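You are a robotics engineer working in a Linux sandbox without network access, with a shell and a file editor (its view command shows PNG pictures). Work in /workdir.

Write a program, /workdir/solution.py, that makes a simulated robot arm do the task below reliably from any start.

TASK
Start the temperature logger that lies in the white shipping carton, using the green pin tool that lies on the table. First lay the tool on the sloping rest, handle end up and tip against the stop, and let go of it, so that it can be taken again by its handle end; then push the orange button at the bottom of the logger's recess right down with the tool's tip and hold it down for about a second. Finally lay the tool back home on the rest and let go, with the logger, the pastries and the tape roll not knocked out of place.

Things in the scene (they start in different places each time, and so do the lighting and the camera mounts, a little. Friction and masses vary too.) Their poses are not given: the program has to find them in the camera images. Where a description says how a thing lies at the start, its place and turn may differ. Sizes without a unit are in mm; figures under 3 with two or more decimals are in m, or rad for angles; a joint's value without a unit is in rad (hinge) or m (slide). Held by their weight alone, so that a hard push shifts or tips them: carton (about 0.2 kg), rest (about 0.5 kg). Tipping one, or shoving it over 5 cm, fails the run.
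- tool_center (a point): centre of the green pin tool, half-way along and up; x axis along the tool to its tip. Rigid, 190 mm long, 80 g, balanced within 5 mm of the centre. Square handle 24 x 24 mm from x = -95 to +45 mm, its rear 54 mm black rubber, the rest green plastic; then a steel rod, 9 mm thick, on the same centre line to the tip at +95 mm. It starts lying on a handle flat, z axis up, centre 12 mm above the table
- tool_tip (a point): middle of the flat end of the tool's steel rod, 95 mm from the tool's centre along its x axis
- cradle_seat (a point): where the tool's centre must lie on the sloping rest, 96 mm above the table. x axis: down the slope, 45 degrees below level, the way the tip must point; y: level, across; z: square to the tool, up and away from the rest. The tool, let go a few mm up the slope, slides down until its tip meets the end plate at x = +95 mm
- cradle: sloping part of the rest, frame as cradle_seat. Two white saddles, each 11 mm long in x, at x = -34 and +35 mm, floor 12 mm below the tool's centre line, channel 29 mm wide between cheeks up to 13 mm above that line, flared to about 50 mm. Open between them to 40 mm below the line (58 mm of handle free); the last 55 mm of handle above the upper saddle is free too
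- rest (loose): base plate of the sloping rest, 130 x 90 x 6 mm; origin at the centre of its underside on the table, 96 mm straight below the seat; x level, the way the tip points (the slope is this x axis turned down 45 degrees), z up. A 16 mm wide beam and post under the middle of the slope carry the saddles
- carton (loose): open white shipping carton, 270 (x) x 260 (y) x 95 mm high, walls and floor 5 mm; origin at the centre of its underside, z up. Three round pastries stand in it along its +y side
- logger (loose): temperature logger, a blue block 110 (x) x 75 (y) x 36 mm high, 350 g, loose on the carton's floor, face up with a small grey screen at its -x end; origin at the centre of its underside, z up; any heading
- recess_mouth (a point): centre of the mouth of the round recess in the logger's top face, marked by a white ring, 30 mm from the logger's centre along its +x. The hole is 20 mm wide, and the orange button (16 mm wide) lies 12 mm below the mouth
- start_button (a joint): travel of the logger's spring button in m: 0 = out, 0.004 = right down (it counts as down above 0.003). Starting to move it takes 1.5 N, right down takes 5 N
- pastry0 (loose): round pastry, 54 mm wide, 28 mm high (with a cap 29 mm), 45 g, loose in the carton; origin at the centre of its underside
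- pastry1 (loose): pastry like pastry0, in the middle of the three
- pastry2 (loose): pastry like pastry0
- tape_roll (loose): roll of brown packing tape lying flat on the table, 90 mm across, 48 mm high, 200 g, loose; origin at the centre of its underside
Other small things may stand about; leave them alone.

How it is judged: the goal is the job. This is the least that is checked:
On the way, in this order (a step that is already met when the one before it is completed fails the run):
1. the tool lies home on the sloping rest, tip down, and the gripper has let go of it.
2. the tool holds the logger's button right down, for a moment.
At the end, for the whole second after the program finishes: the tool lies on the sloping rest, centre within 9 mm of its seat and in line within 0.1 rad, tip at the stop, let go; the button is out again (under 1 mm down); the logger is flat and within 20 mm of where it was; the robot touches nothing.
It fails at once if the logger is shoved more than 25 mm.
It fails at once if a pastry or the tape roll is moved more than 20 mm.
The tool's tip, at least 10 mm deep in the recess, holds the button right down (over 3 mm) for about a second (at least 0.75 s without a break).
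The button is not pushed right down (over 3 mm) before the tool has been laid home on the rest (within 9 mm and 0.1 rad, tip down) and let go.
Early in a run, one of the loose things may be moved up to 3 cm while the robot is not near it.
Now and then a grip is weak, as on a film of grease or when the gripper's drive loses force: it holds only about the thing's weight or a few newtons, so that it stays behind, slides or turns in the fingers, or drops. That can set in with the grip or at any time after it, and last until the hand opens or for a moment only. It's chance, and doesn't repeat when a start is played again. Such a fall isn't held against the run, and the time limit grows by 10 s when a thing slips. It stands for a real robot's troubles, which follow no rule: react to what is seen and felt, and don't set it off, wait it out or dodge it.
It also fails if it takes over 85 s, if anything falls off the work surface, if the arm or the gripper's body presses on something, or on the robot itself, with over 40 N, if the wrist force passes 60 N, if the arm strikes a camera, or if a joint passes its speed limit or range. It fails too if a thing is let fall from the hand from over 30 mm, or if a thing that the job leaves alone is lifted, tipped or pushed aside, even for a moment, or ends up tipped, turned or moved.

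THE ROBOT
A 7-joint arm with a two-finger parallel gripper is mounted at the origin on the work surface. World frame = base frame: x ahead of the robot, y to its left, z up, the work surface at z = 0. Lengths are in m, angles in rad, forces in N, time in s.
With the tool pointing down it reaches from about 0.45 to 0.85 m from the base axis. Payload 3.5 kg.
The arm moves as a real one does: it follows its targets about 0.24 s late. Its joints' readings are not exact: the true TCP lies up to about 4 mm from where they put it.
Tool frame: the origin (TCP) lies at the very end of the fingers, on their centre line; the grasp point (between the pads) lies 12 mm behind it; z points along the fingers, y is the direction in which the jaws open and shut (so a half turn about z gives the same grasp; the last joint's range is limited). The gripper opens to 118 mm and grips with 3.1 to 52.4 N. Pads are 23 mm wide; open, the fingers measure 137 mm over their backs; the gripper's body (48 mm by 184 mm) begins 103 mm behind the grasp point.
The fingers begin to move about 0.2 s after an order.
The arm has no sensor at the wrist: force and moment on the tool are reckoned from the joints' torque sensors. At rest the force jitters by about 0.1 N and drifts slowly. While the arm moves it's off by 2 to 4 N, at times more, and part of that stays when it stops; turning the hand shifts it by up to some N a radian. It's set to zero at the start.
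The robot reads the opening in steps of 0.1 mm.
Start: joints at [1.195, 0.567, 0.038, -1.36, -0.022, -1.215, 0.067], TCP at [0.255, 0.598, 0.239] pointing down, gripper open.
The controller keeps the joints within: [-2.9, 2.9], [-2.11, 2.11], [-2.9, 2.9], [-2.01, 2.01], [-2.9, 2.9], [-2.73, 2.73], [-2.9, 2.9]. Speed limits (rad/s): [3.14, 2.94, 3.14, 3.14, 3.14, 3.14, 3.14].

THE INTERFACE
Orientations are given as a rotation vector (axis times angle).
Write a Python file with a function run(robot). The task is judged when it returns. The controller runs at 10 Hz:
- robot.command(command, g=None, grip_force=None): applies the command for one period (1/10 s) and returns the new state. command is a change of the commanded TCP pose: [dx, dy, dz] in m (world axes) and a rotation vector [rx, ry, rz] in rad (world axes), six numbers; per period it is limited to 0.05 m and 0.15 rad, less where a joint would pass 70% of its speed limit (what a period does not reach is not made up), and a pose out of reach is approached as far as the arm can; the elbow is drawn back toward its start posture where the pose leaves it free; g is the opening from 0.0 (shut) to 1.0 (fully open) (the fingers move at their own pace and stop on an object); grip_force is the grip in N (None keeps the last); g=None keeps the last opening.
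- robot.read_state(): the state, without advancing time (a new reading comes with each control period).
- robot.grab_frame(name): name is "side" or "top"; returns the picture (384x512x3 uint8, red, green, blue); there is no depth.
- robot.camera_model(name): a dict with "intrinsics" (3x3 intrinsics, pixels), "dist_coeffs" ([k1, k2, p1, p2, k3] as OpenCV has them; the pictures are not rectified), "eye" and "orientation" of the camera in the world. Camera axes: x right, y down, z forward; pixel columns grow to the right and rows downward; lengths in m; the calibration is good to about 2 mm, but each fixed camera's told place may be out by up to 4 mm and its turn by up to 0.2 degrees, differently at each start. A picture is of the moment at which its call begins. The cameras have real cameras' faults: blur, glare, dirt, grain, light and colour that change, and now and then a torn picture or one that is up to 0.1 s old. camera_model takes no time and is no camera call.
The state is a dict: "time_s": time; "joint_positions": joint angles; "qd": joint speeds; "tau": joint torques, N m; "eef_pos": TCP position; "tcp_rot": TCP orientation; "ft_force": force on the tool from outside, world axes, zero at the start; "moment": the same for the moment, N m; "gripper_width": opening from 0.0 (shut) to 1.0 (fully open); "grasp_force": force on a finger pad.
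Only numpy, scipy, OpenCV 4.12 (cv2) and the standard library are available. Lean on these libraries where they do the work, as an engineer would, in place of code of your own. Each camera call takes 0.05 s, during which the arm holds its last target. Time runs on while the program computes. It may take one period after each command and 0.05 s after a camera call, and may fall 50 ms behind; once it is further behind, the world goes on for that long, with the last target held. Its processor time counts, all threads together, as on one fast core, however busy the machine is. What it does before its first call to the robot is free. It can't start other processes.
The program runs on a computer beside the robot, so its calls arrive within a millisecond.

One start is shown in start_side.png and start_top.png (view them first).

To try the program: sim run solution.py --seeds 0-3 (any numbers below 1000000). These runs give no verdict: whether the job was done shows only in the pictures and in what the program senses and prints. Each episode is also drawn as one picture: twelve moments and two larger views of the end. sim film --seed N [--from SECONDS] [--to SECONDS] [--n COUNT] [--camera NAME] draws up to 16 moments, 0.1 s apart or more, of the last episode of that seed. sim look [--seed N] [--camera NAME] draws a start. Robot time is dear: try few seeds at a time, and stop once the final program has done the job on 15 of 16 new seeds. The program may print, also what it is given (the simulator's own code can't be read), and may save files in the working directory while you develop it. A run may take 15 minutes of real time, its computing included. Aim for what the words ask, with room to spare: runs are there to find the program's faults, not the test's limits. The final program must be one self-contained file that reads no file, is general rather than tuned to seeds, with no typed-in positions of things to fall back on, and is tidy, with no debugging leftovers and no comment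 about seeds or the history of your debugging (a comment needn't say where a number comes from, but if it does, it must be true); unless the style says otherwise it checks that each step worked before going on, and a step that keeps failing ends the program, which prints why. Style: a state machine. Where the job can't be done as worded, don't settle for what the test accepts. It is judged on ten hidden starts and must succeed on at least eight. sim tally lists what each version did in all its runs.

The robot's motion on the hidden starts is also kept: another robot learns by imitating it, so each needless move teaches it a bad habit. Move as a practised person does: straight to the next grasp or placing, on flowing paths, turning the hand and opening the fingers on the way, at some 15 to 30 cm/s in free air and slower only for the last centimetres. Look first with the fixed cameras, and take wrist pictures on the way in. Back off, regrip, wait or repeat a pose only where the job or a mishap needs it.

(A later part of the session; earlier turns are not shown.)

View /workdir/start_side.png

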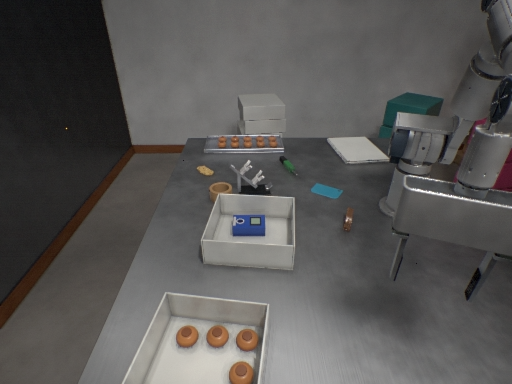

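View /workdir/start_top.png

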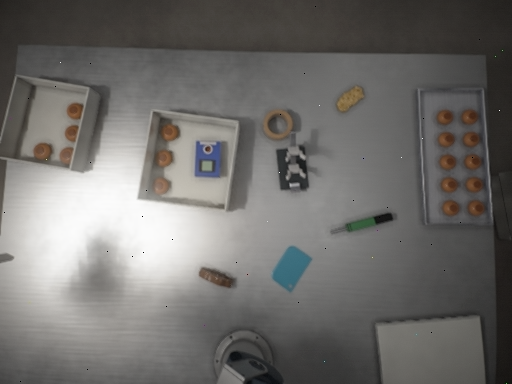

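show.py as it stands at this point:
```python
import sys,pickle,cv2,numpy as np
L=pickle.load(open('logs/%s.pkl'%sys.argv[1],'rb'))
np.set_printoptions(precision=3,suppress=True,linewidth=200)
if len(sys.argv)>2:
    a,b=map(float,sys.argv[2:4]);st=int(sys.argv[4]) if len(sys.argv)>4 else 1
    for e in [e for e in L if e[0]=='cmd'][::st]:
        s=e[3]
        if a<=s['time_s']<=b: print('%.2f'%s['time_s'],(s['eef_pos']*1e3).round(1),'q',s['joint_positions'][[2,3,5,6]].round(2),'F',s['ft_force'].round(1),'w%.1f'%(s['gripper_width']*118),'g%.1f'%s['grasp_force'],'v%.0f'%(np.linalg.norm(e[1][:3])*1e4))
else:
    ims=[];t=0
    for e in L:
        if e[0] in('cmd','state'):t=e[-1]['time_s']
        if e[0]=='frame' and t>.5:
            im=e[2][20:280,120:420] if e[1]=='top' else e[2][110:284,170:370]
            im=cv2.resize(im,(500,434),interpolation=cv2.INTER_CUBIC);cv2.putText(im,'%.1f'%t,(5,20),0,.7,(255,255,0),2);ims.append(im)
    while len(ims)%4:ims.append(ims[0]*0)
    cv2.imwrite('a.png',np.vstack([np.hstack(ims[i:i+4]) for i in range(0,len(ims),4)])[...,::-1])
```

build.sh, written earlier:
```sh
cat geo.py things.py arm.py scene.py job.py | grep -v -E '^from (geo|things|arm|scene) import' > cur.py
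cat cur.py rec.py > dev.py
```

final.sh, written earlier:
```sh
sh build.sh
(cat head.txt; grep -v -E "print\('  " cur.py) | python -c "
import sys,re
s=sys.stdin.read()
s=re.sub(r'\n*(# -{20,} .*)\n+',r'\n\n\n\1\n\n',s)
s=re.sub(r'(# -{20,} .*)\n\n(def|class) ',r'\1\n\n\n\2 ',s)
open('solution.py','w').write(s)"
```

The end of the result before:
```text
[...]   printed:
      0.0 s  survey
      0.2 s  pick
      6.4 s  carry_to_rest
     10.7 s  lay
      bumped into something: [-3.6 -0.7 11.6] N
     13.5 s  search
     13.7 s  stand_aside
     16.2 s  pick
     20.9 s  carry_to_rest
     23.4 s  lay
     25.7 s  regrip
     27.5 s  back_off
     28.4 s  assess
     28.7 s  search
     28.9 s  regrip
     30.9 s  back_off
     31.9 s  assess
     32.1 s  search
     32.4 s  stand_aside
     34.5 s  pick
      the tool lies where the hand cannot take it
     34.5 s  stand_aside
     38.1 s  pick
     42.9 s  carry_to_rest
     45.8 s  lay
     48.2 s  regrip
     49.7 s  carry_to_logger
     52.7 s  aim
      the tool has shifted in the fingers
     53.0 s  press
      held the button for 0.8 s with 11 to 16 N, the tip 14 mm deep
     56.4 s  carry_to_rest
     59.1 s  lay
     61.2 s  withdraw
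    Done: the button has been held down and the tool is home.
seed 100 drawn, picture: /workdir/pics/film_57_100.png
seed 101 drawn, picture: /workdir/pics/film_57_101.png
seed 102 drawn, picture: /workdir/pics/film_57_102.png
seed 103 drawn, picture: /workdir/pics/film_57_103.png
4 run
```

```bash
cd /workdir && sim film --seed 103 --from 9.5 --to 32 --n 16 --camera side; cp pics/$(ls -t pics | head -1) b.png; sim run dev.py --seeds 103 | grep -v -E 'shifts|drawn'
```

View /workdir/b.png

```text
picture: /workdir/pics/part_3_103.png
seed 103: stopped at 14.70 s: the force at the wrist passed 60 N (14.7 s, 1.45 s of it while the program computed)
  peaks (forces smoothed over 0.04 s; joint_speed as a share of its limit): {'wrist_N': 61.06, 'joint_speed': 0.24}
  printed:
    id 17206 []
      0.0 s  survey
      0.2 s  pick
      pick [19.  0.  1.] 45.0 0.0 1.6 0.078
      track T ['top'] 0.95 0.95 543.0 [0. 0.]
         -> [-0.1 -0. ] 0.0 0.95 False
      patch side 0.55 0.84 [16. 22.]
      track R ['side'] [16.1 21.9] 0.01 True
      track T ['side'] 0.84 0.9 121.0 [  2. -12.]
         -> [ 0.6 -3.6] -0.01 0.86 False
      patch top 1.0 0.93 [-1. -2.]
      track R ['top'] [-0.4 -1.2] -0.005 False
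      held [ 0.1  0.4 -0.4  0.4 -0.  -0.   0.1 -0.  -0.4] [ 0.1  0.4 -0.4  0.4 -0.  -0.   0.1 -0.  -0.4] [1.  3.2 3.9] [(0.76, 0.3), (0.76, 0.58)] surp 0.1 dice 0.92 0.91
      6.4 s  carry_to_rest
      hover 1 [-0.3  0. ] 0.0 [1.55, 1.43]
      6.7 s  assess
      the grip is weak: putting the tool back
      7.0 s  search
      seated [-3.1 -0.6  0.4  0.5 15.9 -1.5] [(0.56, 0.54), (-0.24, 0.92)] 0.0
      track T ['side', 'top'] 0.9 0.92 670.0 [ 1. -4.]
         -> [0.2 1.7] 0.01 0.88 False
      7.5 s  pick
      pick [19.  0.  1.] 45.0 0.0 1.4 0.044
      patch top 1.0 0.93 [-1. -0.]
      track R ['top'] [-0.  0.] 0.0 False
      held [-0.1  0.2  0.   0.5 -0.  -0.1  0.2  0.1 -0.3] [-0.1  0.2  0.   0.5 -0.  -0.1  0.2  0.1 -0.3] [0.8 2.7 3.9] [(0.74, 0.3), (0.82, 0.58)] surp 0.1 dice 0.93 0.93
      8.5 s  carry_to_rest
      hover 1 [-0.3  0. ] 0.0 [1.62, 1.48]
      held [  0.5   2.    2.9  -7.4  -0.    0.    0.6 -18.3   1.7] [  0.6   1.8   3.2  -7.   -0.   -0.4   0.9 -13.2   1.6] [0.7 0.6 0.8] [(0.84, 0.78), (0.8, 0.51)] surp 11.6 dice 0.78 0.86
     12.5 s  lay
1 run
```

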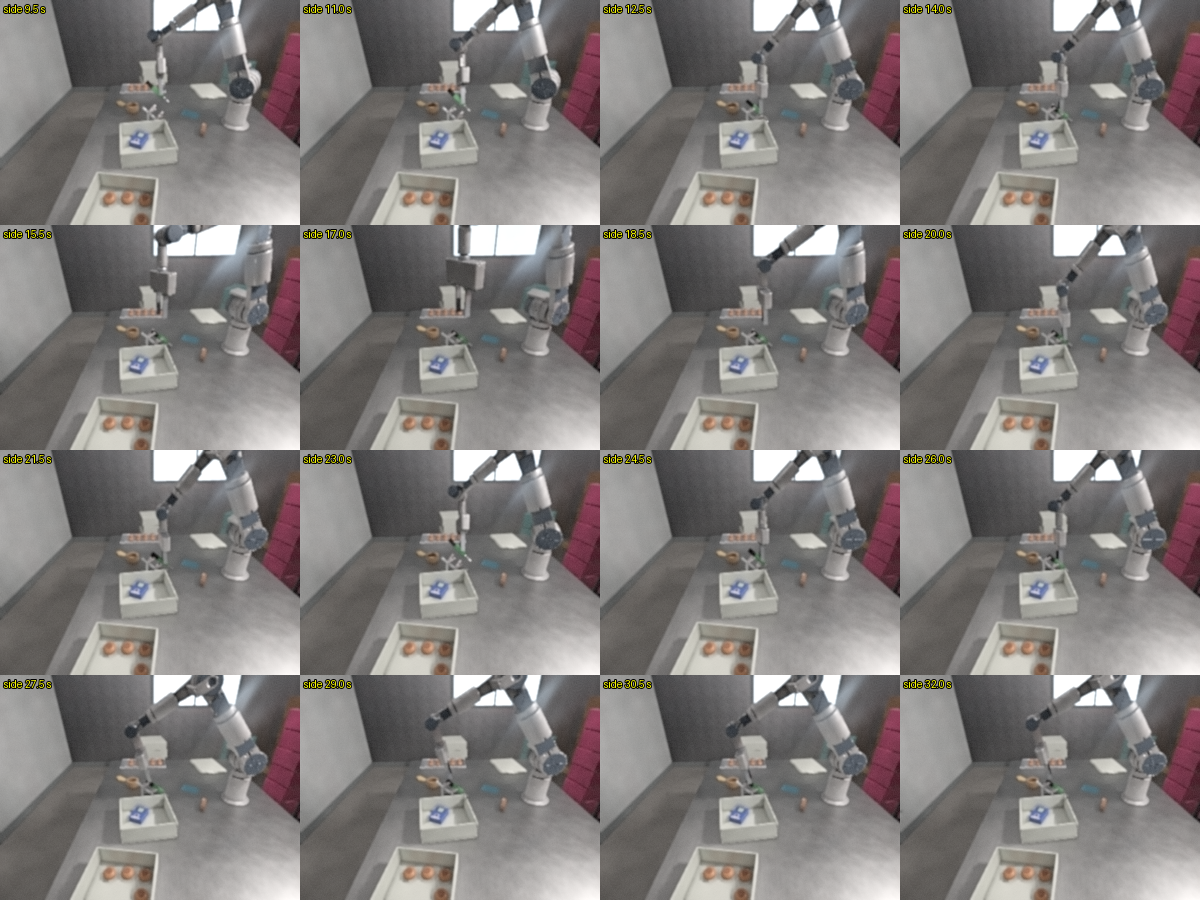

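```bash
cd /workdir && export OPENBLAS_NUM_THREADS=1 && python show.py 17206 12.0 15; cat > dbg.py <<'E'
import sys
exec(open('replay.py').read().split('ims=[]')[0])
a,b=map(float,sys.argv[2:4]);f=Arm.send;J=[]
import builtins;P=builtins.print
g0=Job.__init__
def init(s,r):g0(s,r);J.append(s)
Job.__init__=init
def g(s,t):
    f(s,t);sc=J[0].scene
    if a<=s.state['time_s']<=b and sc.grip is not None:
        H=moved(s.hand,sc.bias);T=inv(sc.seat)@sc.held
        P('%.2f'%s.state['time_s'],'tool',(difference(T,np.eye(4))*1e3).round(1),'tcp',((inv(sc.seat)@H)[:3,3]*1e3).round(1),'lean %.0f'%np.degrees(lean_of(sc.grip)),'clr',(sc.clearance(H[None],PLACE_POINTS)*1e3).round(1),s.push.round(1),np.round(s.state['moment'],2))
Arm.send=g;cur.print=lambda *a,**k:None
try: run(R())
except End: pass
E
python dbg.py 17206 12.4 15; python replay.py 17206 a.png > /dev/null; sim film --seed 103 --from 13.6 --to 14.7 --n 4 --camera side
```

View /workdir/a.png

```text
12.03 [487.5   3.3 175.6] q [ 0.46 -1.92 -0.98 -0.57] F [-2.3 -2.8 -1.3] w23.8 g38.0 v0
12.13 [486.6   3.9 168.4] q [ 0.45 -1.92 -0.97 -0.58] F [-3.  -2.9 -1.2] w23.8 g38.0 v0
12.23 [486.3   4.5 165.1] q [ 0.43 -1.92 -0.96 -0.59] F [-2.  -1.7 -1.9] w23.8 g38.0 v0
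12.33 [485.8   5.  163.5] q [ 0.42 -1.92 -0.96 -0.6 ] F [-2.4 -2.4 -1.2] w23.8 g38.0 v0
12.43 [485.    5.3 162.4] q [ 0.41 -1.92 -0.96 -0.6 ] F [-0.9 -1.8 -0.9] w23.8 g38.0 v0
12.85 [485.8   5.  161.4] q [ 0.38 -1.92 -0.96 -0.61] F [-1.1 -2.4 -3.1] w23.8 g38.0 v32
12.95 [485.4   5.5 161. ] q [ 0.38 -1.92 -0.96 -0.61] F [-1.6 -3.  -3. ] w23.8 g38.0 v95
13.05 [487.4   4.9 158. ] q [ 0.36 -1.92 -0.95 -0.6 ] F [-2.3 -1.3 -1.2] w23.8 g38.0 v151
13.15 [489.7   2.9 149.9] q [ 0.34 -1.93 -0.91 -0.57] F [-2.  -2.5 -1.3] w23.8 g38.0 v162
13.25 [488.6   2.2 137.2] q [ 0.3  -1.94 -0.87 -0.52] F [-2.8 -3.1 -1.7] w23.8 g38.0 v119
13.35 [487.3   1.8 124.1] q [ 0.25 -1.96 -0.82 -0.47] F [-3.2 -1.  -1. ] w23.8 g38.0 v54
13.45 [486.4   1.9 113.8] q [ 0.21 -1.97 -0.78 -0.43] F [-3.5 -2.1  0.4] w23.8 g38.0 v27
13.55 [486.6   1.6 107.2] q [ 0.18 -1.97 -0.75 -0.4 ] F [-2.2 -2.5 -1. ] w23.8 g38.0 v44
13.65 [487.5   0.1 102.7] q [ 0.16 -1.97 -0.74 -0.39] F [-1.1 -2.2 -1.3] w23.8 g38.0 v50
13.75 [487.5  -2.4  98.1] q [ 0.15 -1.97 -0.73 -0.39] F [-1.3 -3.  -0.4] w23.8 g38.0 v44
13.85 [486.7  -5.   93.4] q [ 0.15 -1.97 -0.73 -0.39] F [-2.  -3.1  0.5] w23.8 g38.0 v22
13.95 [487.6  -7.1  90.3] q [ 0.14 -1.97 -0.72 -0.4 ] F [-3.2 -0.6 -2.4] w23.8 g38.0 v8
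14.05 [490.5  -8.6  89. ] q [ 0.14 -1.96 -0.72 -0.4 ] F [-4.  -1.5 -0.4] w23.8 g39.0 v30
14.15 [492.3  -8.8  88.2] q [ 0.13 -1.96 -0.72 -0.4 ] F [-4.3 -1.8 -0.4] w23.8 g39.3 v13
14.25 [494.   -8.4  87.4] q [ 0.13 -1.95 -0.72 -0.4 ] F [-6.6 -3.   5.8] w23.8 g40.7 v0
14.40 [495.3  -7.6  87. ] q [ 0.12 -1.95 -0.72 -0.4 ] F [-6.9 -2.5 11.6] w23.8 g42.1 v0
14.50 [495.7  -7.4  86.9] q [ 0.12 -1.95 -0.72 -0.41] F [-6.7 -3.3 12.1] w23.8 g42.5 v0
14.60 [497.1  -5.6  87.5] q [ 0.12 -1.95 -0.72 -0.41] F [-6.7  4.  33.5] w38.1 g13.6 v0
12.43 tool [ -44.    -3.3   66.2 -511.1   31.8 -212.2] tcp [-25.1  -6.3  68.4] lean 45 clr [20.] [-0.9 -1.8 -0.9] [-0.87  0.27 -0.18]
12.85 tool [ -53.3   -3.6   66.4 -509.8   20.5 -206.4] tcp [-27.4  -7.9  69. ] lean 44 clr [20.] [-1.1 -2.4 -3.1] [-0.93  0.51 -0.24]
12.95 tool [ -52.8   -4.2   66.4 -509.    19.  -204.4] tcp [-26.9  -8.5  69. ] lean 44 clr [20.] [-1.6 -3.  -3. ] [-1.    0.64 -0.26]
13.05 tool [ -52.1   -3.9   63.  -493.2   19.8 -193.4] tcp [-26.2  -8.   65.4] lean 44 clr [20.] [-2.3 -1.3 -1.2] [-0.69  0.56 -0.16]
13.15 tool [ -48.2   -2.8   55.8 -461.2   20.8 -163.5] tcp [-22.2  -6.1  58. ] lean 44 clr [20.] [-2.  -2.5 -1.3] [-0.89  0.61 -0.31]
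13.25 tool [ -38.6   -2.9   47.7 -419.    14.5 -123.2] tcp [-12.4  -5.3  49.8] lean 44 clr [20.] [-2.8 -3.1 -1.7] [-0.98  0.76 -0.41]
13.35 tool [ -28.6   -3.6   39.4 -376.1    9.   -80.1] tcp [-2.3 -4.9 41.4] lean 44 clr [20.] [-3.2 -1.  -1. ] [-0.54  0.74 -0.31]
13.45 tool [ -20.7   -4.4   32.8 -342.8    5.7  -44.6] tcp [ 5.6 -4.9 34.7] lean 44 clr [20.] [-3.5 -2.1  0.4] [-0.88  0.65 -0.47]
13.55 tool [ -16.2   -4.7   28.2 -322.6    4.9  -22. ] tcp [10.1 -4.6 30. ] lean 44 clr [16.7] [-2.2 -2.5 -1. ] [-0.8   0.46 -0.39]
13.65 tool [ -13.7   -3.5   24.3 -311.5    5.    -9.9] tcp [12.6 -3.2 26. ] lean 44 clr [12.3] [-1.1 -2.2 -1.3] [-0.65  0.31 -0.3 ]
13.75 tool [ -10.6   -1.1   20.9 -305.4    2.4   -5. ] tcp [15.7 -0.7 22.7] lean 44 clr [7.9] [-1.3 -3.  -0.4] [-0.88  0.28 -0.38]
13.85 tool [  -6.8    1.5   17.9 -300.6   -3.    -5.4] tcp [19.5  1.9 19.9] lean 44 clr [4.6] [-2.  -3.1  0.5] [-1.01  0.35 -0.46]
13.95 tool [  -5.3    3.5   14.8 -299.5   -4.9   -4.2] tcp [21.   4.  16.8] lean 44 clr [1.7] [-3.2 -0.6 -2.4] [-0.2   0.78 -0.32]
14.05 tool [  -6.5    4.8   11.9 -299.2   -2.8   -2. ] tcp [19.8  5.3 13.9] lean 44 clr [1.4] [-4.  -1.5 -0.4] [-0.37  1.01 -0.42]
14.15 tool [  -7.2    4.7   10.1 -299.6   -2.1    0.6] tcp [19.1  5.4 12. ] lean 44 clr [2.2] [-4.3 -1.8 -0.4] [-0.36  1.1  -0.43]
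14.25 tool [  -7.9    4.2    8.3 -300.1   -1.1    3.5] tcp [18.4  4.9 10.2] lean 44 clr [2.9] [-6.6 -3.   5.8] [-0.31  1.67 -0.44]
picture: /workdir/pics/part_4_103.png
```

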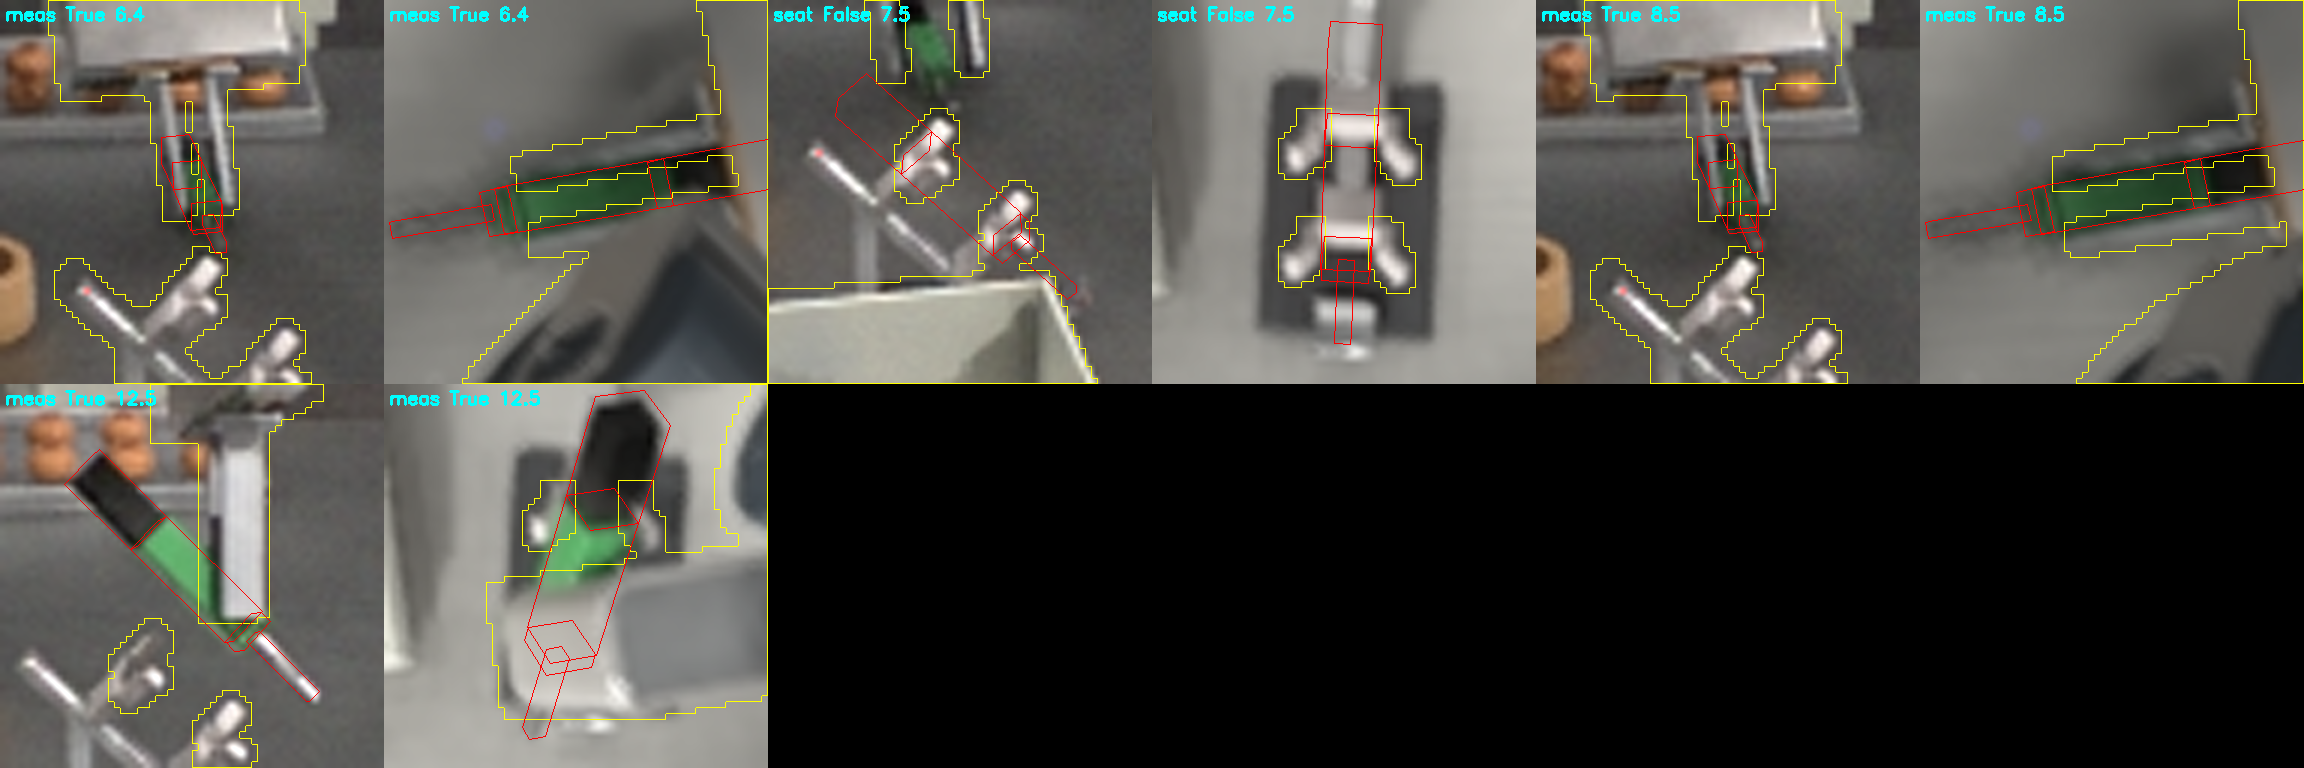

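```bash
cd /workdir; cat head.txt geo.py things.py arm.py
```

```bash
cd /workdir; cat scene.py
```

```bash
cd /workdir; head -c 29000 job.py
```

```bash
cd /workdir; tail -c +29001 job.py; cat final.sh build.sh rec.py dbg.py hov3.py sp2.py ed.py; sim tally | tail -30
```

```text
"""Starts a temperature logger with a pin tool, and lays the tool back on its sloping rest.

    survey > pick > carry_to_rest > lay > regrip > carry_to_logger > aim > press > carry_to_rest > lay > withdraw

Things are found by drawing box models of them into the fixed cameras' pictures and fitting their poses.
Before each fine move the held tool is measured in the same way, which takes out the errors of the arm and
of the cameras' calibration. Slips, drops and bumps lead to the mishap states, which find the tool and go on.
Poses are 4 x 4 matrices. Lengths are in m, except the sizes of the models, which are in mm.
"""
from functools import reduce
from itertools import chain

import cv2
import numpy as np
from scipy.spatial.transform import Rotation
from scipy.special import expit

cv2.setNumThreads(1)

# ---------------------------------------------------------------- poses

UP = np.array([0, 0, 1.0])


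def pose(xyz=(0, 0, 0), rotvec=(0, 0, 0)):
    T = np.eye(4)
    T[:3, :3] = cv2.Rodrigues(np.array(rotvec, float))[0]
    T[:3, 3] = xyz
    return T


def flat(x, y, z, yaw):
    return pose((x, y, z), (0, 0, yaw))


def inv(T):
    out = np.eye(4)
    out[:3, :3] = T[:3, :3].T
    out[:3, 3] = -T[:3, :3].T @ T[:3, 3]
    return out


def apply(T, points):
    return np.asarray(points) @ T[:3, :3].T + T[:3, 3]


def carried(poses, points):
    """apply() for a stack of poses."""
    return points @ poses[:, :3, :3].transpose(0, 2, 1) + poses[:, None, :3, 3]


def moved(T, shift):
    out = T.copy()
    out[:3, 3] += shift
    return out


def difference(A, B):
    """Shift and rotation vector, in world axes, that take pose B to pose A."""
    return np.r_[A[:3, 3] - B[:3, 3], Rotation.from_matrix(A[:3, :3] @ B[:3, :3].T).as_rotvec()]


def stepped(T, step):
    """The inverse of difference()."""
    out = moved(T, step[:3])
    out[:3, :3] = cv2.Rodrigues(np.array(step[3:], float))[0] @ T[:3, :3]
    return out


def spread_of(axis, values):
    """Poses (n, 4, 4) that shift along axis 0, 1 or 2, or turn about axis 3, 4 or 5, by each of the values."""
    return np.array([pose(*(np.eye(6)[axis] * v).reshape(2, 3)) for v in values])


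def combine(*spreads):
    """Every product of one pose from each of the stacks."""
    return reduce(lambda a, b: (a[:, None] @ b).reshape(-1, 4, 4), spreads)


def heading(T):
    return np.arctan2(T[1, 0], T[0, 0])


# ---------------------------------------------------------------- pictures

WIDTH, HEIGHT = 512, 384


def in_picture(uv):
    return np.clip(uv, 0, (WIDTH - 1, HEIGHT - 1)).round().astype(int)


def clean(picture):
    """Removes stuck pixels."""
    ring = np.ones((3, 3), np.uint8)
    ring[1, 1] = 0
    stuck = cv2.max(cv2.subtract(picture, cv2.dilate(picture, ring)), cv2.subtract(cv2.erode(picture, ring), picture))
    return np.where(stuck > 40, cv2.medianBlur(picture, 3), picture)


def grey_of(picture):
    return cv2.cvtColor(picture, cv2.COLOR_RGB2GRAY).astype(np.float32)


def blobs(strength, floor):
    """Pixel lists of the patches where a colour stands out, the most vivid first."""
    count, labels, stats, _ = cv2.connectedComponentsWithStats((strength > floor).astype(np.uint8))
    found = []
    for k in 1 + np.flatnonzero(stats[1:, 4] >= 12):
        x, y, w, h = stats[k, :4]
        values = strength[y:y + h, x:x + w] * (labels[y:y + h, x:x + w] == k)
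        rows, cols = np.nonzero(values > max(floor, 0.5 * values.max()))
        if len(rows) >= 6:
            found.append((values.max(), np.c_[cols + x, rows + y]))
    return [pixels for _, pixels in sorted(found, key=lambda f: -f[0])]


def tint(picture, channel):
    """How far one colour channel exceeds the other two, relative to the brightness."""
    planes = list(cv2.split(cv2.GaussianBlur(picture, (3, 3), 0.8).astype(np.float32)))
    main = planes.pop(channel)
    return (main - np.maximum(*planes)) / (main + 30)


def greenest(picture, clear):
    """Mask of the greenest pixels. Glare and dirt can leave little of the colour, so a faint green counts too,
    but only where the view is clear."""
    green = tint(picture, 1)
    green[(green < 0.12) & (clear == 0)] = -1
    usual = np.median(green[green > -1]) if green.max() > -1 else 0
    return green > max(0.02, usual + 0.022, (usual + green.max()) / 2)


# ---------------------------------------------------------------- shapes

CORNERS = np.array([[x, y, z] for x in (-1, 1) for y in (-1, 1) for z in (-1, 1)], float)
FACES = [(0, -1, [0, 1, 3, 2]), (0, 1, [4, 5, 7, 6]), (1, -1, [0, 1, 5, 4]),
         (1, 1, [2, 3, 7, 6]), (2, -1, [0, 2, 6, 4]), (2, 1, [1, 3, 7, 5])]


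class Box:
    """A box given by its x, y and z ranges in mm, with flat marks (colour, outline) on its top."""

    def __init__(self, colour, x, y, z, frame=np.eye(4), marks=()):
        ranges = np.array([x, y, z], float) / 1000
        self.colour, self.frame, self.marks = colour, frame, marks
        self.pose = frame @ pose(ranges.mean(1))
        self.half = np.abs(ranges[:, 1] - ranges[:, 0]) / 2
        self.corners = apply(self.pose, CORNERS * self.half)

    def distance(self, points):
        d = np.abs(apply(inv(self.pose), points)) - self.half
        return np.linalg.norm(np.maximum(d, 0), axis=-1) + np.minimum(d.max(-1), 0)


class Shape:
    """Boxes that can be drawn. Faces of one colour that look the same way share a shade.
    `own` may pick out the pixels of a picture that can only belong to the shape."""

    def __init__(self, boxes, own=None):
        self.boxes, self.own = boxes, own
        self.centres = np.array([b.pose[:3, 3] for b in boxes])
        shades, points, self.spans, normals, self.shade, self.owner = {}, [], [], [], [], []
        for i, b in enumerate(boxes):
            faces = [(b.colour, b.corners[ids], sign * b.pose[:3, axis]) for axis, sign, ids in FACES]
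            top = b.corners[:, 2].max()
            faces += [(c, np.c_[np.array(o) / 1000, np.full(len(o), top)], b.pose[:3, 2]) for c, o in b.marks]
            for colour, outline, normal in faces:
                self.spans.append((len(points), len(points) + len(outline)))
                points += list(outline)
                normals.append(normal)
                self.shade.append(shades.setdefault((colour, tuple(np.round(normal, 1) + 0)), len(shades)))
                self.owner.append(i)
        self.points, self.normals = np.array(points), np.array(normals)
        self.anchors = self.points[[a for a, _ in self.spans]]
        self.colours = np.array([c for c, _ in shades], np.float32)
        self.kin = (self.colours[:, None] == self.colours[None]).all(-1).astype(np.float32)


def disc(x, radius):
    a = np.linspace(0, 2 * np.pi, 16, endpoint=False)
    return np.c_[x + radius * np.cos(a), radius * np.sin(a)]


def patch(x0, x1, half_width):
    return [(x0, -half_width), (x1, -half_width), (x1, half_width), (x0, half_width)]


class Camera:
    def __init__(self, model):
        self.K = np.array(model["intrinsics"], float)
        self.dist = np.array(model["dist_coeffs"], float)
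        self.pose = pose(model["eye"], model["orientation"])
        self.eye = self.pose[:3, 3]
        self.shift = np.zeros(2)

    def project(self, points):
        p = (np.asarray(points) - self.eye) @ self.pose[:3, :3]
        x, y = p[..., 0] / p[..., 2], p[..., 1] / p[..., 2]
        k1, k2, p1, p2, k3 = self.dist
        r2 = np.minimum(x * x + y * y, 1.1)
        radial = 1 + r2 * (k1 + r2 * (k2 + r2 * k3))
        u = x * radial + 2 * p1 * x * y + p2 * (r2 + 2 * x * x)
        v = y * radial + 2 * p2 * x * y + p1 * (r2 + 2 * y * y)
        return np.stack([u * self.K[0, 0], v * self.K[1, 1]], -1) + self.K[:2, 2] + self.shift

    def rays(self, pixels):
        uv = (np.array(pixels, float) - self.shift).reshape(-1, 1, 2)
        xy = cv2.undistortPoints(uv, self.K, self.dist)[:, 0]
        return np.c_[xy, np.ones(len(xy))] @ self.pose[:3, :3].T

    def at_height(self, pixels, z):
        rays = self.rays(pixels)
        return self.eye + rays * (z - self.eye[2]) / rays[:, 2:]

    def sample(self, picture, points):
        uv = in_picture(self.project(points))
        return picture[uv[..., 1], uv[..., 0]]

    def silhouette(self, solids):
        """Mask of the pixels covered by convex point sets, with a pixel to spare."""
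        mask = np.zeros((HEIGHT, WIDTH), np.uint8)
        for points in solids:
            cv2.fillConvexPoly(mask, cv2.convexHull(np.int32(self.project(points) * 16)), 1, cv2.LINE_8, 4)
        return cv2.dilate(mask, np.ones((3, 3), np.uint8))


class View:
    """One shape in one picture: draws the shape and compares it with the pixels around it."""
    FINE = 4
    BLUR = 0.6
    CORRELATION = 25        # pixel errors are far from independent

    def __init__(self, camera, picture, shape, T, hidden=None, margin=7):
        self.camera, self.shape = camera, shape
        uv = camera.project(apply(T, shape.points))
        limit = np.array(picture.shape[1::-1])
        self.low = np.clip(uv.min(0) - margin, 0, limit - 8).astype(int)
        high = np.clip(uv.max(0) + margin + 1, self.low + 8, limit).astype(int)
        self.size = tuple(int(n) for n in high - self.low)
        self.window = np.s_[self.low[1]:high[1], self.low[0]:high[0]]
        self.pixels = picture[self.window].astype(np.float32)
        self.clear = np.ones(self.pixels.shape[:2], np.float32)
        if hidden is not None:
            self.clear[hidden[self.window] > 0] = 0
        self.backdrop = self.clear * ~shape.own(picture[self.window], self.clear) if shape.own else self.clear

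    def paint(self, T, inks, channels, blank=0):
        s = self.shape
        eye = apply(inv(T), self.camera.eye)
        uv = (self.camera.project(apply(T, s.points)) - self.low + 0.5) * self.FINE - 0.5
        uv = np.round(uv * 16).astype(np.int32)
        facing = np.flatnonzero(((eye - s.anchors) * s.normals).sum(1) > 0)
        depth = np.linalg.norm(s.centres - eye, axis=1)[s.owner]
        canvas = np.full((self.size[1] * self.FINE, self.size[0] * self.FINE, channels), blank, np.uint8)
        for f in facing[np.argsort(-depth[facing], kind="stable")]:
            cv2.fillConvexPoly(canvas, uv[slice(*s.spans[f])], inks[s.shade[f]], cv2.LINE_8, 4)
        return canvas

    def soften(self, canvas):
        small = cv2.resize(canvas, self.size, interpolation=cv2.INTER_AREA).astype(np.float32)
        return cv2.GaussianBlur(small, (5, 5), self.BLUR)

    def draw(self, T, colours, background):
        inks = [(*c, 255) for c in np.clip(colours, 0, 255).tolist()]
        rgba = self.soften(self.paint(T, inks, 4))
        return rgba[..., :3] + (1 - rgba[..., 3:] / 255) * background

    def cover_of(self, T):
        return self.soften(self.paint(T, [255] * len(self.shape.colours), 1)) / 255

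    def shown(self, T):
        """Share of the shape that is not hidden."""
        cover = self.cover_of(T)
        return (cover * self.clear).sum() / max(cover.sum(), 1)

    def compare(self, T):
        """Fits the shades and the background to the picture with the shape at pose T."""
        s = self.shape
        labels = self.paint(T, list(range(1, len(s.colours) + 1)), 1)
        self.used = np.flatnonzero(np.bincount(labels.ravel()[::3], minlength=len(s.colours) + 1)[1:])
        cover = np.zeros(self.clear.shape + (len(s.colours),), np.float32)
        for k in self.used.tolist():
            cover[..., k] = self.soften((labels == k + 1) * np.uint8(255)) / 255
        self.alpha = cover.sum(-1)
        near = cv2.dilate((self.alpha > 0.05).astype(np.uint8), np.ones((3, 3), np.uint8))
        outside = (self.alpha < 0.05) * self.backdrop
        total = np.dstack([self.pixels * outside[..., None], outside])
        total = cv2.GaussianBlur(total, (0, 0), 1.5) + 0.02 * cv2.blur(total, (21, 21))
        self.background = total[..., :3] / (total[..., 3:] + 1e-6)
        self.ids = np.flatnonzero(near * self.clear)
        self.seen = (self.alpha * self.clear).sum() / max(self.alpha.sum(), 1)
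        A = cover.reshape(-1, len(s.colours))[self.ids]
        target = (self.pixels - (1 - self.alpha[..., None]) * self.background).reshape(-1, 3)[self.ids]
        tie = 0.3 * (np.eye(len(s.kin)) - s.kin / s.kin.sum(1)) + 0.01 * np.eye(len(s.kin))
        self.weight = np.ones(len(A))
        for _ in range(2):
            self.solver = np.linalg.inv(A.T * self.weight @ A + tie)
            self.colours = np.clip(self.solver @ (A.T * self.weight @ target + 0.01 * s.colours), 0, 255)
            residual = target - A @ self.colours
            # Shadows and grey clutter upset brightness more than hue, so the errors are whitened.
            spread = residual.T * self.weight @ residual / (self.weight.sum() + 1) + 9 * np.eye(3)
            self.whiten = np.linalg.cholesky(np.linalg.inv(spread))
            self.residual = residual @ self.whiten
            self.weight = 1 / (1 + (self.residual ** 2).sum(1) / 6)
        self.cover = A
        # Correlation with the nominal colours, inside the outline: tells one thing from another.
        inner = self.alpha.ravel()[self.ids] > 0.7
        self.match = 0.0
        if inner.sum() > 8:
            self.match = np.corrcoef((A[inner] @ s.colours).ravel(), target[inner].ravel())[0, 1]

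    def equations(self, T, neighbours):
        """Normal equations for the steps that lead from T to each of the neighbouring poses."""
        self.compare(T)
        here, *others = [self.draw(P, self.colours, self.background).reshape(-1, 3)[self.ids] @ self.whiten
                         for P in [T] + neighbours]
        J = np.stack([o - here for o in others], -1).reshape(len(here), 3 * len(others))
        J = J - self.cover @ (self.solver @ (self.cover.T * self.weight @ J))
        J = J.reshape(-1, len(others))
        w = np.repeat(self.weight, 3) / self.CORRELATION
        return J.T * w @ J, J.T * w @ self.residual.ravel()


def fit(views, pose_of, steps, prior=None, start=None, rounds=10):
    """Gauss-Newton fit of x so that the shape at pose_of(x) matches the views. The guess is `start`
    (or zero) with covariance `prior`. Returns x and its covariance."""
    steps = np.array(steps, float)
    stiffness = np.diag(1e-3 / steps ** 2) if prior is None else np.linalg.inv(prior)
    start = np.zeros(len(steps)) if start is None else start
    x, last = start.copy(), np.zeros(len(steps))
    for k in range(rounds):
        probe = steps * (-1) ** k
        H, g = stiffness.copy(), stiffness @ (start - x)
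        for view in views:
            h, b = view.equations(pose_of(x), [pose_of(x + d) for d in np.diag(probe)])
            H += h / np.outer(probe, probe)
            g += b / probe
        change = np.linalg.solve(H, g)
        # The shades are refitted at every round and hold the shape back, so a steady course is sped up.
        steady = change @ H @ last / np.sqrt((change @ H @ change) * (last @ H @ last) + 1e-12)
        size = np.abs(change / steps).max()
        x += change * (2.2 if steady > 0.6 else 1) / max(1, size / 3)
< truncated lines 344-458 >
...spot - self.middle)


def drawn_patch(camera, grey, shape, T):
    view = View(camera, grey, shape, T, margin=3)
    return Patch(view, T, view.soften(view.paint(T, shape.colours.mean(1).tolist(), 1, blank=120)))


def seen_patch(camera, grey, shape, T, hidden):
    view = View(camera, grey, shape, T, hidden, margin=3)
    outline = cv2.dilate(np.float32(view.cover_of(T) > 0.3), np.ones((5, 5), np.uint8))
    return Patch(view, T, view.pixels, outline * view.clear)


def find_rest(camera, picture):
    grey = grey_of(picture)

    def best(starts, reach, count):
        scored = [drawn_patch(camera, grey, REST, T).find(grey, T, reach) for T in starts]
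        return [T for _, T in sorted(scored, key=lambda s: -s[0])[:count]]

    grid = [flat(x, y, 0, yaw) for x in (0.45, 0.65) for y in np.arange(-0.4, 0.5, 0.2)
            for yaw in np.arange(0, 2 * np.pi, np.pi / 8)]
    closer = [T @ flat(0, 0, 0, turn) for T in best(grid, 38, 6) for turn in (-0.15, 0, 0.15)]
    return best_flat(camera, picture, REST, best(closer, 13, 3))


def find_carton(camera, picture, logger):
    """Finds the rim as a square of edges around the logger, in a view from straight above."""
    cell, half = 0.004, 68
    grid = np.mgrid[-half:half + 1, -half:half + 1].T * cell + logger[:2, 3]
    uv = camera.project(np.dstack([grid, np.full(grid.shape[:2], CARTON_HEIGHT)])).astype(np.float32)
    grey = cv2.remap(cv2.GaussianBlur(grey_of(picture), (0, 0), 0.8), uv, None, cv2.INTER_LINEAR)
    edges = np.sqrt(np.minimum(np.hypot(cv2.Sobel(grey, -1, 1, 0), cv2.Sobel(grey, -1, 0, 1)), 120))
    found = []
    for yaw in np.radians(np.arange(-45, 45, 2.5)):
        rim = np.zeros((97, 97), np.float32)
        corners = apply(flat(48, 48, 0, yaw), CORNERS[[0, 2, 6, 4]] * 0.132 / cell)[:, :2]
        cv2.polylines(rim, [np.int32(corners * 16)], True, 1.0, 1, cv2.LINE_8, 4)
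        _, score, _, spot = cv2.minMaxLoc(cv2.matchTemplate(edges, rim / rim.sum(), cv2.TM_CCORR))
        found.append((score, *((np.array(spot) + 48 - half) * cell + logger[:2, 3]), yaw))
    _, x, y, yaw = max(found)
    return flat(x, y, 0, yaw)


class Greens:
    """The green pixels about a place, for a quick comparison with many poses of the tool at once."""
    LINE = np.array([[x, 0, 0] for x in np.linspace(-0.035, 0.034, 8)])

    def __init__(self, cameras, pictures, masks, place, reach):
        self.sights, self.count = [], 0
        for name, picture in pictures.items():
            camera = cameras[name]
            scale = camera.K[0, 0] / ((place - camera.eye) @ camera.pose[:3, 2])
            low, high = in_picture(camera.project(place) + [[-reach * scale], [reach * scale]])
            window = np.s_[low[1]:high[1] + 1, low[0]:high[0] + 1]
            clear = np.float32(masks[name] == 0)
            green = greenest(picture[window], clear[window])
            pixels = np.argwhere(green)[:, ::-1] + low
            self.count += len(pixels)
            stride = len(pixels) // 60 + 1
            clear[window][green] = 1
            clear = cv2.blur(clear, (5, 5))
            self.sights.append((camera, pixels[::stride], stride, clear, 0.0135 * scale))

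    def overlap(self, poses):
        """For tool poses (n, 4, 4): the overlap, 0 to 1, of the green seen and the green expected,
        and how many pixels these two come to."""
        common, total = np.zeros((2, len(poses)))
        line = carried(poses, self.LINE)
        for camera, pixels, stride, clear, radius in self.sights:
            uv = camera.project(line).astype(np.float32)
            start, axis = uv[:, :1], uv[:, -1:] - uv[:, :1]
            length = np.linalg.norm(axis, axis=2)
            offset = pixels.astype(np.float32) - start
            share = np.clip((offset * axis).sum(2) / (length ** 2 + 1e-6), 0, 1)
            distance = np.linalg.norm(offset - share[..., None] * axis, axis=2)
            u, v = in_picture(uv).transpose(2, 0, 1)
            # Seen from behind, the black end covers the green.
            sight = poses[:, :3, 3] - camera.eye
            away = np.maximum((poses[:, :3, 0] * sight).sum(1) / np.linalg.norm(sight, axis=1), 0)
            expected = clear[v, u].mean(1) * radius * (2 * length[:, 0] + np.pi * radius * (1 - away ** 4))
            common += np.minimum(np.clip(radius + 0.6 - distance, 0, 1).sum(1) * stride, expected)
            total += expected + len(pixels) * stride
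        return 2 * common / (total + 4), total

    def score(self, T):
        return self.overlap(T[None])[0][0]
from geo import *
# ---------------------------------------------------------------- the arm
SHOULDER = np.array([0, 0, 0.283])
JOINT_SIGNS = (1, 1, 1, -1, 1, -1, 1)
LINKS = (0.283, 0.0827, 0.5144, -0.0692, 0.3946, -0.0459, 0.3397)     # each along its joint's axis
JOINT_LIMITS = np.array([2.9, 2.11, 2.9, 2.01, 2.9, 2.73, 2.9])
PERIOD = 0.1
FAST, NEAR, SLOW, WARY, FEEL = 0.28, 0.17, 0.05, 0.035, 0.02        # m/s
TURN_SPEED = 0.8                                                    # rad/s


def kinematics(q):
    """For joint vectors (n, 7): the link ends (n, 7, 3), joint axes (n, 7, 3) and TCP rotations."""
    x, y, z = np.tile(np.eye(3)[:, None], (1, len(q), 1))
    p, ends, axes = 0, [], []
    for j, sign in enumerate(JOINT_SIGNS):
        c, s = np.cos(q[:, j:j + 1]), sign * np.sin(q[:, j:j + 1])
        if j % 2:
            z, x = c * z + s * x, c * x - s * z
        else:
            x, y = c * x + s * y, c * y - s * x
        p = p + LINKS[j] * (y if j % 2 else z)
        ends.append(p)
        axes.append(sign * (y if j % 2 else z))
    return np.stack(ends, 1), np.stack(axes, 1), np.stack([-x, -y, z], -1)


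def follow(q, goals):
    """Where the joints (n, 7) end up on the way to the TCP poses (n, 4, 4), and how far short they stay."""
    q = q.copy()
    for _ in range(16):
        ends, axes, R = kinematics(q)
        M = goals[:, :3, :3] @ R.transpose(0, 2, 1)
        axis = (M - M.transpose(0, 2, 1))[:, [2, 0, 1], [1, 2, 0]]
        sine = np.linalg.norm(axis, axis=1, keepdims=True) + 1e-9
        angle = np.arctan2(sine, np.trace(M, axis1=1, axis2=2)[:, None] - 1)
        error = np.c_[goals[:, :3, 3] - ends[:, 6], axis * angle / sine]
        size = np.linalg.norm(error * (1, 1, 1, 0.35, 0.35, 0.35), axis=1)
        pivots = np.concatenate([np.zeros((len(q), 1, 3)), ends[:, :6]], 1)
        J = np.concatenate([np.cross(axes, ends[:, 6:] - pivots), axes], 2).transpose(0, 2, 1)
        step = error * np.minimum(1, 0.13 / (size[:, None] + 1e-9))
        pull = np.zeros_like(q)
        pull[:, 2] = -0.2 * q[:, 2]
        step -= (J @ pull[..., None])[..., 0]
        Jt = J.transpose(0, 2, 1)
        q += pull + (Jt @ np.linalg.solve(J @ Jt + 1e-3 * np.eye(6), step[..., None]))[..., 0]
    return q, size


def strain(q, short):
    """Cost of postures: zero when comfortable, above 1 near a joint's limit or with the arm stretched."""
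    margin = np.minimum((JOINT_LIMITS - np.abs(q)).min(1), (-q[:, 3] - 0.3) * 0.6)
    return (np.maximum(0.3 - margin, 0) / 0.22) ** 2 + (np.maximum(0.04 - margin, 0) / 0.03) ** 2 + (short / 0.01) ** 2


PAD_DEPTH = 0.012
MAX_OPENING = 0.118
BODY = [Box(None, (-24, 24), (-92, 92), (-205, -115))]


def fingers(opening):
    inner = 500 * opening
    return [Box(None, (-11.5, 11.5), (side * inner, side * (inner + 10)), (-115, 0)) for side in (-1, 1)]


def tube(a, b, radius):
    """Points around both ends of a cylinder."""
    ring = disc(0, radius) @ np.linalg.svd((b - a)[None])[2][1:]
    return np.vstack([a + ring, b + ring])


def robot_solids(q, opening):
    """Convex point sets that cover the arm's links and the gripper."""
    ends, axes, R = (a[0] for a in kinematics(q[None]))
    forearm = ends[4] - ends[3]
    links = [tube(ends[1], ends[2], 0.055), tube(ends[2] - 0.088 * axes[3], ends[3] + 0.02 * axes[3], 0.072),
             tube(ends[3], ends[4], 0.022), tube(ends[3] + 0.37 * forearm, ends[3] + 0.73 * forearm, 0.040),
             tube(ends[4] - 0.068 * axes[5], ends[5] + 0.012 * axes[5], 0.036),
             tube(ends[5], ends[5] + 0.14 * axes[6], 0.033)]
    return links + [ends[6] + b.corners @ R.T for b in BODY + fingers(opening)]


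def surface(boxes, spacing=0.008):
    """Points along the edges and over the fingertip-side face of boxes."""
    points = []
    for b in boxes:
        axes = [np.linspace(-1, 1, int(2 * h / spacing) + 2) for h in b.half]
        grid = np.stack(np.meshgrid(*axes), -1).reshape(-1, 3)
        keep = ((np.abs(grid) == 1).sum(1) >= 2) | (grid[:, 2] == 1)
        points.append(apply(b.pose, grid[keep] * b.half))
    return np.vstack(points)


def grip(along, above, lean):
    """TCP pose in the tool's frame: pads at (along, above), fingers leaning from square towards the tip."""
    return pose((along, 0, above), (0, np.pi - lean, 0)) @ pose((0, 0, PAD_DEPTH))


def lean_of(G):
    return np.arctan2(G[0, 2], -G[2, 2])


def extent(step):
    """Size of a shift and turn, as the way that the tip of a held tool goes."""
    return np.linalg.norm(step * (1, 1, 1, 0.15, 0.15, 0.15))


def progress(t, duration, ramp):
    """Share of a move done after time t, with smooth speeding up and slowing down."""
    def run_up(u):
        u = max(u, 0)
        return (u - ramp / np.pi * np.sin(np.pi * u / ramp)) / 2 if u < ramp else u - ramp / 2
    t = min(t, duration)
    return (run_up(t) - run_up(t - duration + ramp)) / (duration - ramp)


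class Leg:
    """One straight move of the pivot point, with a turn, bowed outwards where the elbow needs the room."""

    def __init__(self, start, goal, pivot, speed):
        self.step = difference(goal @ pose(pivot), start @ pose(pivot))
        self.length = np.linalg.norm(self.step[:3])
        cruise = max(self.length / speed, np.linalg.norm(self.step[3:]) / TURN_SPEED, 0.15)
        self.ramp = min(cruise, 0.25 + speed)
        self.duration = cruise + self.ramp
        self.begin = 0.0
        middle = stepped(start @ pose(pivot), self.step / 2) @ pose(-np.array(pivot))
        wrists = [apply(T, (0, 0, -LINKS[6])) - SHOULDER for T in (start, middle, goal)]
        a, b, c = np.linalg.norm(wrists, axis=1)
        outwards = wrists[1] * (1, 1, 0) / np.hypot(*wrists[1][:2])
        self.bow = np.r_[outwards * max(0, min(0.6, (a + c) / 2) - b) * 1.15, 0, 0, 0]

    def time_for(self, distance):
        times = np.linspace(0, self.duration, 30)
        return np.interp(distance, [self.length * progress(t, self.duration, self.ramp) for t in times], times)

    def done(self, clock):
        s = progress(clock - self.begin, self.duration, self.ramp)
        return self.step * s + self.bow * 4 * s * (1 - s)


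class Arm:
    """Streams overlapping legs to the robot, so that the corners between them are rounded."""

    def __init__(self, robot):
        self.robot = robot
        self.state = robot.read_state()
        self.opening, self.force = None, None
        self.clock, self.sent = 0.0, self.state["time_s"]
        self.target = self.before = self.hand
        self.strained = False       # the arm has been at a limit, so the controller's target may have fallen behind
        self.speed, self.course, self.drift = 0.0, np.zeros(3), np.zeros(3)
        self.start()

    @property
    def hand(self):
        return pose(self.state["eef_pos"], self.state["tcp_rot"])

    @property
    def joints(self):
        return np.array(self.state["joint_positions"])

    @property
    def width(self):
        return self.state["gripper_width"] * MAX_OPENING

    @property
    def push(self):
        return np.array(self.state["ft_force"])

    @property
    def remaining(self):
        return max([leg.begin + leg.duration for leg in self.legs], default=0) - self.clock

    def start(self, pivot=(0, 0, 0)):
        """Begins a new path at the present target. The pivot, in the hand's frame, moves in straight lines."""
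        self.pivot, self.origin, self.goal, self.legs = np.array(pivot, float), self.target, self.target, []

    def add(self, goal, speed, corner=0.0):
        leg = Leg(self.goal, goal, self.pivot, speed)
        leg.begin = self.clock
        if self.legs:
            last = self.legs[-1]
            overlap = min(last.time_for(corner), leg.time_for(corner))
            leg.begin = max(self.clock, last.begin + last.duration - overlap)
        self.legs.append(leg)
        self.goal = goal

    def amend(self, goal):
        """Shifts the end of the path, starting at once."""
        leg = Leg(self.goal, goal, self.pivot, NEAR)
        leg.begin = self.clock
        self.legs.append(leg)
        self.goal = goal

    def tick(self):
        now = self.robot.read_state()["time_s"]
        self.clock += np.clip(now - self.sent, PERIOD, 1.5 * PERIOD)
        self.sent = now
        T = self.origin @ pose(self.pivot)
        for leg in self.legs:
            T = stepped(T, leg.done(self.clock))
        self.send(T @ pose(-self.pivot))

    def send(self, target):
        step = difference(target, self.target)
        step /= max(1, np.linalg.norm(step[:3]) / 0.045, np.linalg.norm(step[3:]) / 0.145)
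        self.before, since = self.hand, self.state["time_s"]
        g = None if self.opening is None else self.opening / MAX_OPENING
        self.state = self.robot.command(step, g=g, grip_force=self.force)
        self.target = stepped(self.target, step)
        self.speed = extent(difference(self.hand, self.before)) / max(self.state["time_s"] - since, PERIOD)
        self.course = step[:3] / (np.linalg.norm(step[:3]) + 1e-9)
        q, qd = self.joints, self.state["qd"]
        self.strained |= (JOINT_LIMITS - np.abs(q)).min() < 0.015 or q[3] > -0.25 or np.abs(qd).max() > 1.8

    def bump(self):
        """The force, if any, that does not help the hand on its course. Follows the sensor's drift in free air."""
        force = self.push - self.drift
        if np.linalg.norm(force) < 5:
            self.drift = self.drift + 0.2 * force
        return force - max(force @ self.course, 0) * self.course

    def wait(self):
        self.send(self.target)

    def recoil(self, back):
        """Drops the path and pulls the target back to just behind where the arm is."""
        spot = moved(self.hand, back)
        for _ in range(2):
            self.send(spot)
        self.start()

    def settle(self):
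        """Waits until the arm has all but stopped. The controller does not make up what it failed to reach,
        so after a strained move the target is taken anew from where the hand comes to rest."""
        for _ in range(10):
            self.wait()
            if self.speed < 0.015:
                break
        if self.strained or extent(difference(self.hand, self.target)) > 0.007:
            for _ in range(5):
                self.wait()
            print('  RESYNC', (difference(self.hand, self.target) * 1e3).round(1))
            self.target, self.strained = self.hand, False
        self.start()
```

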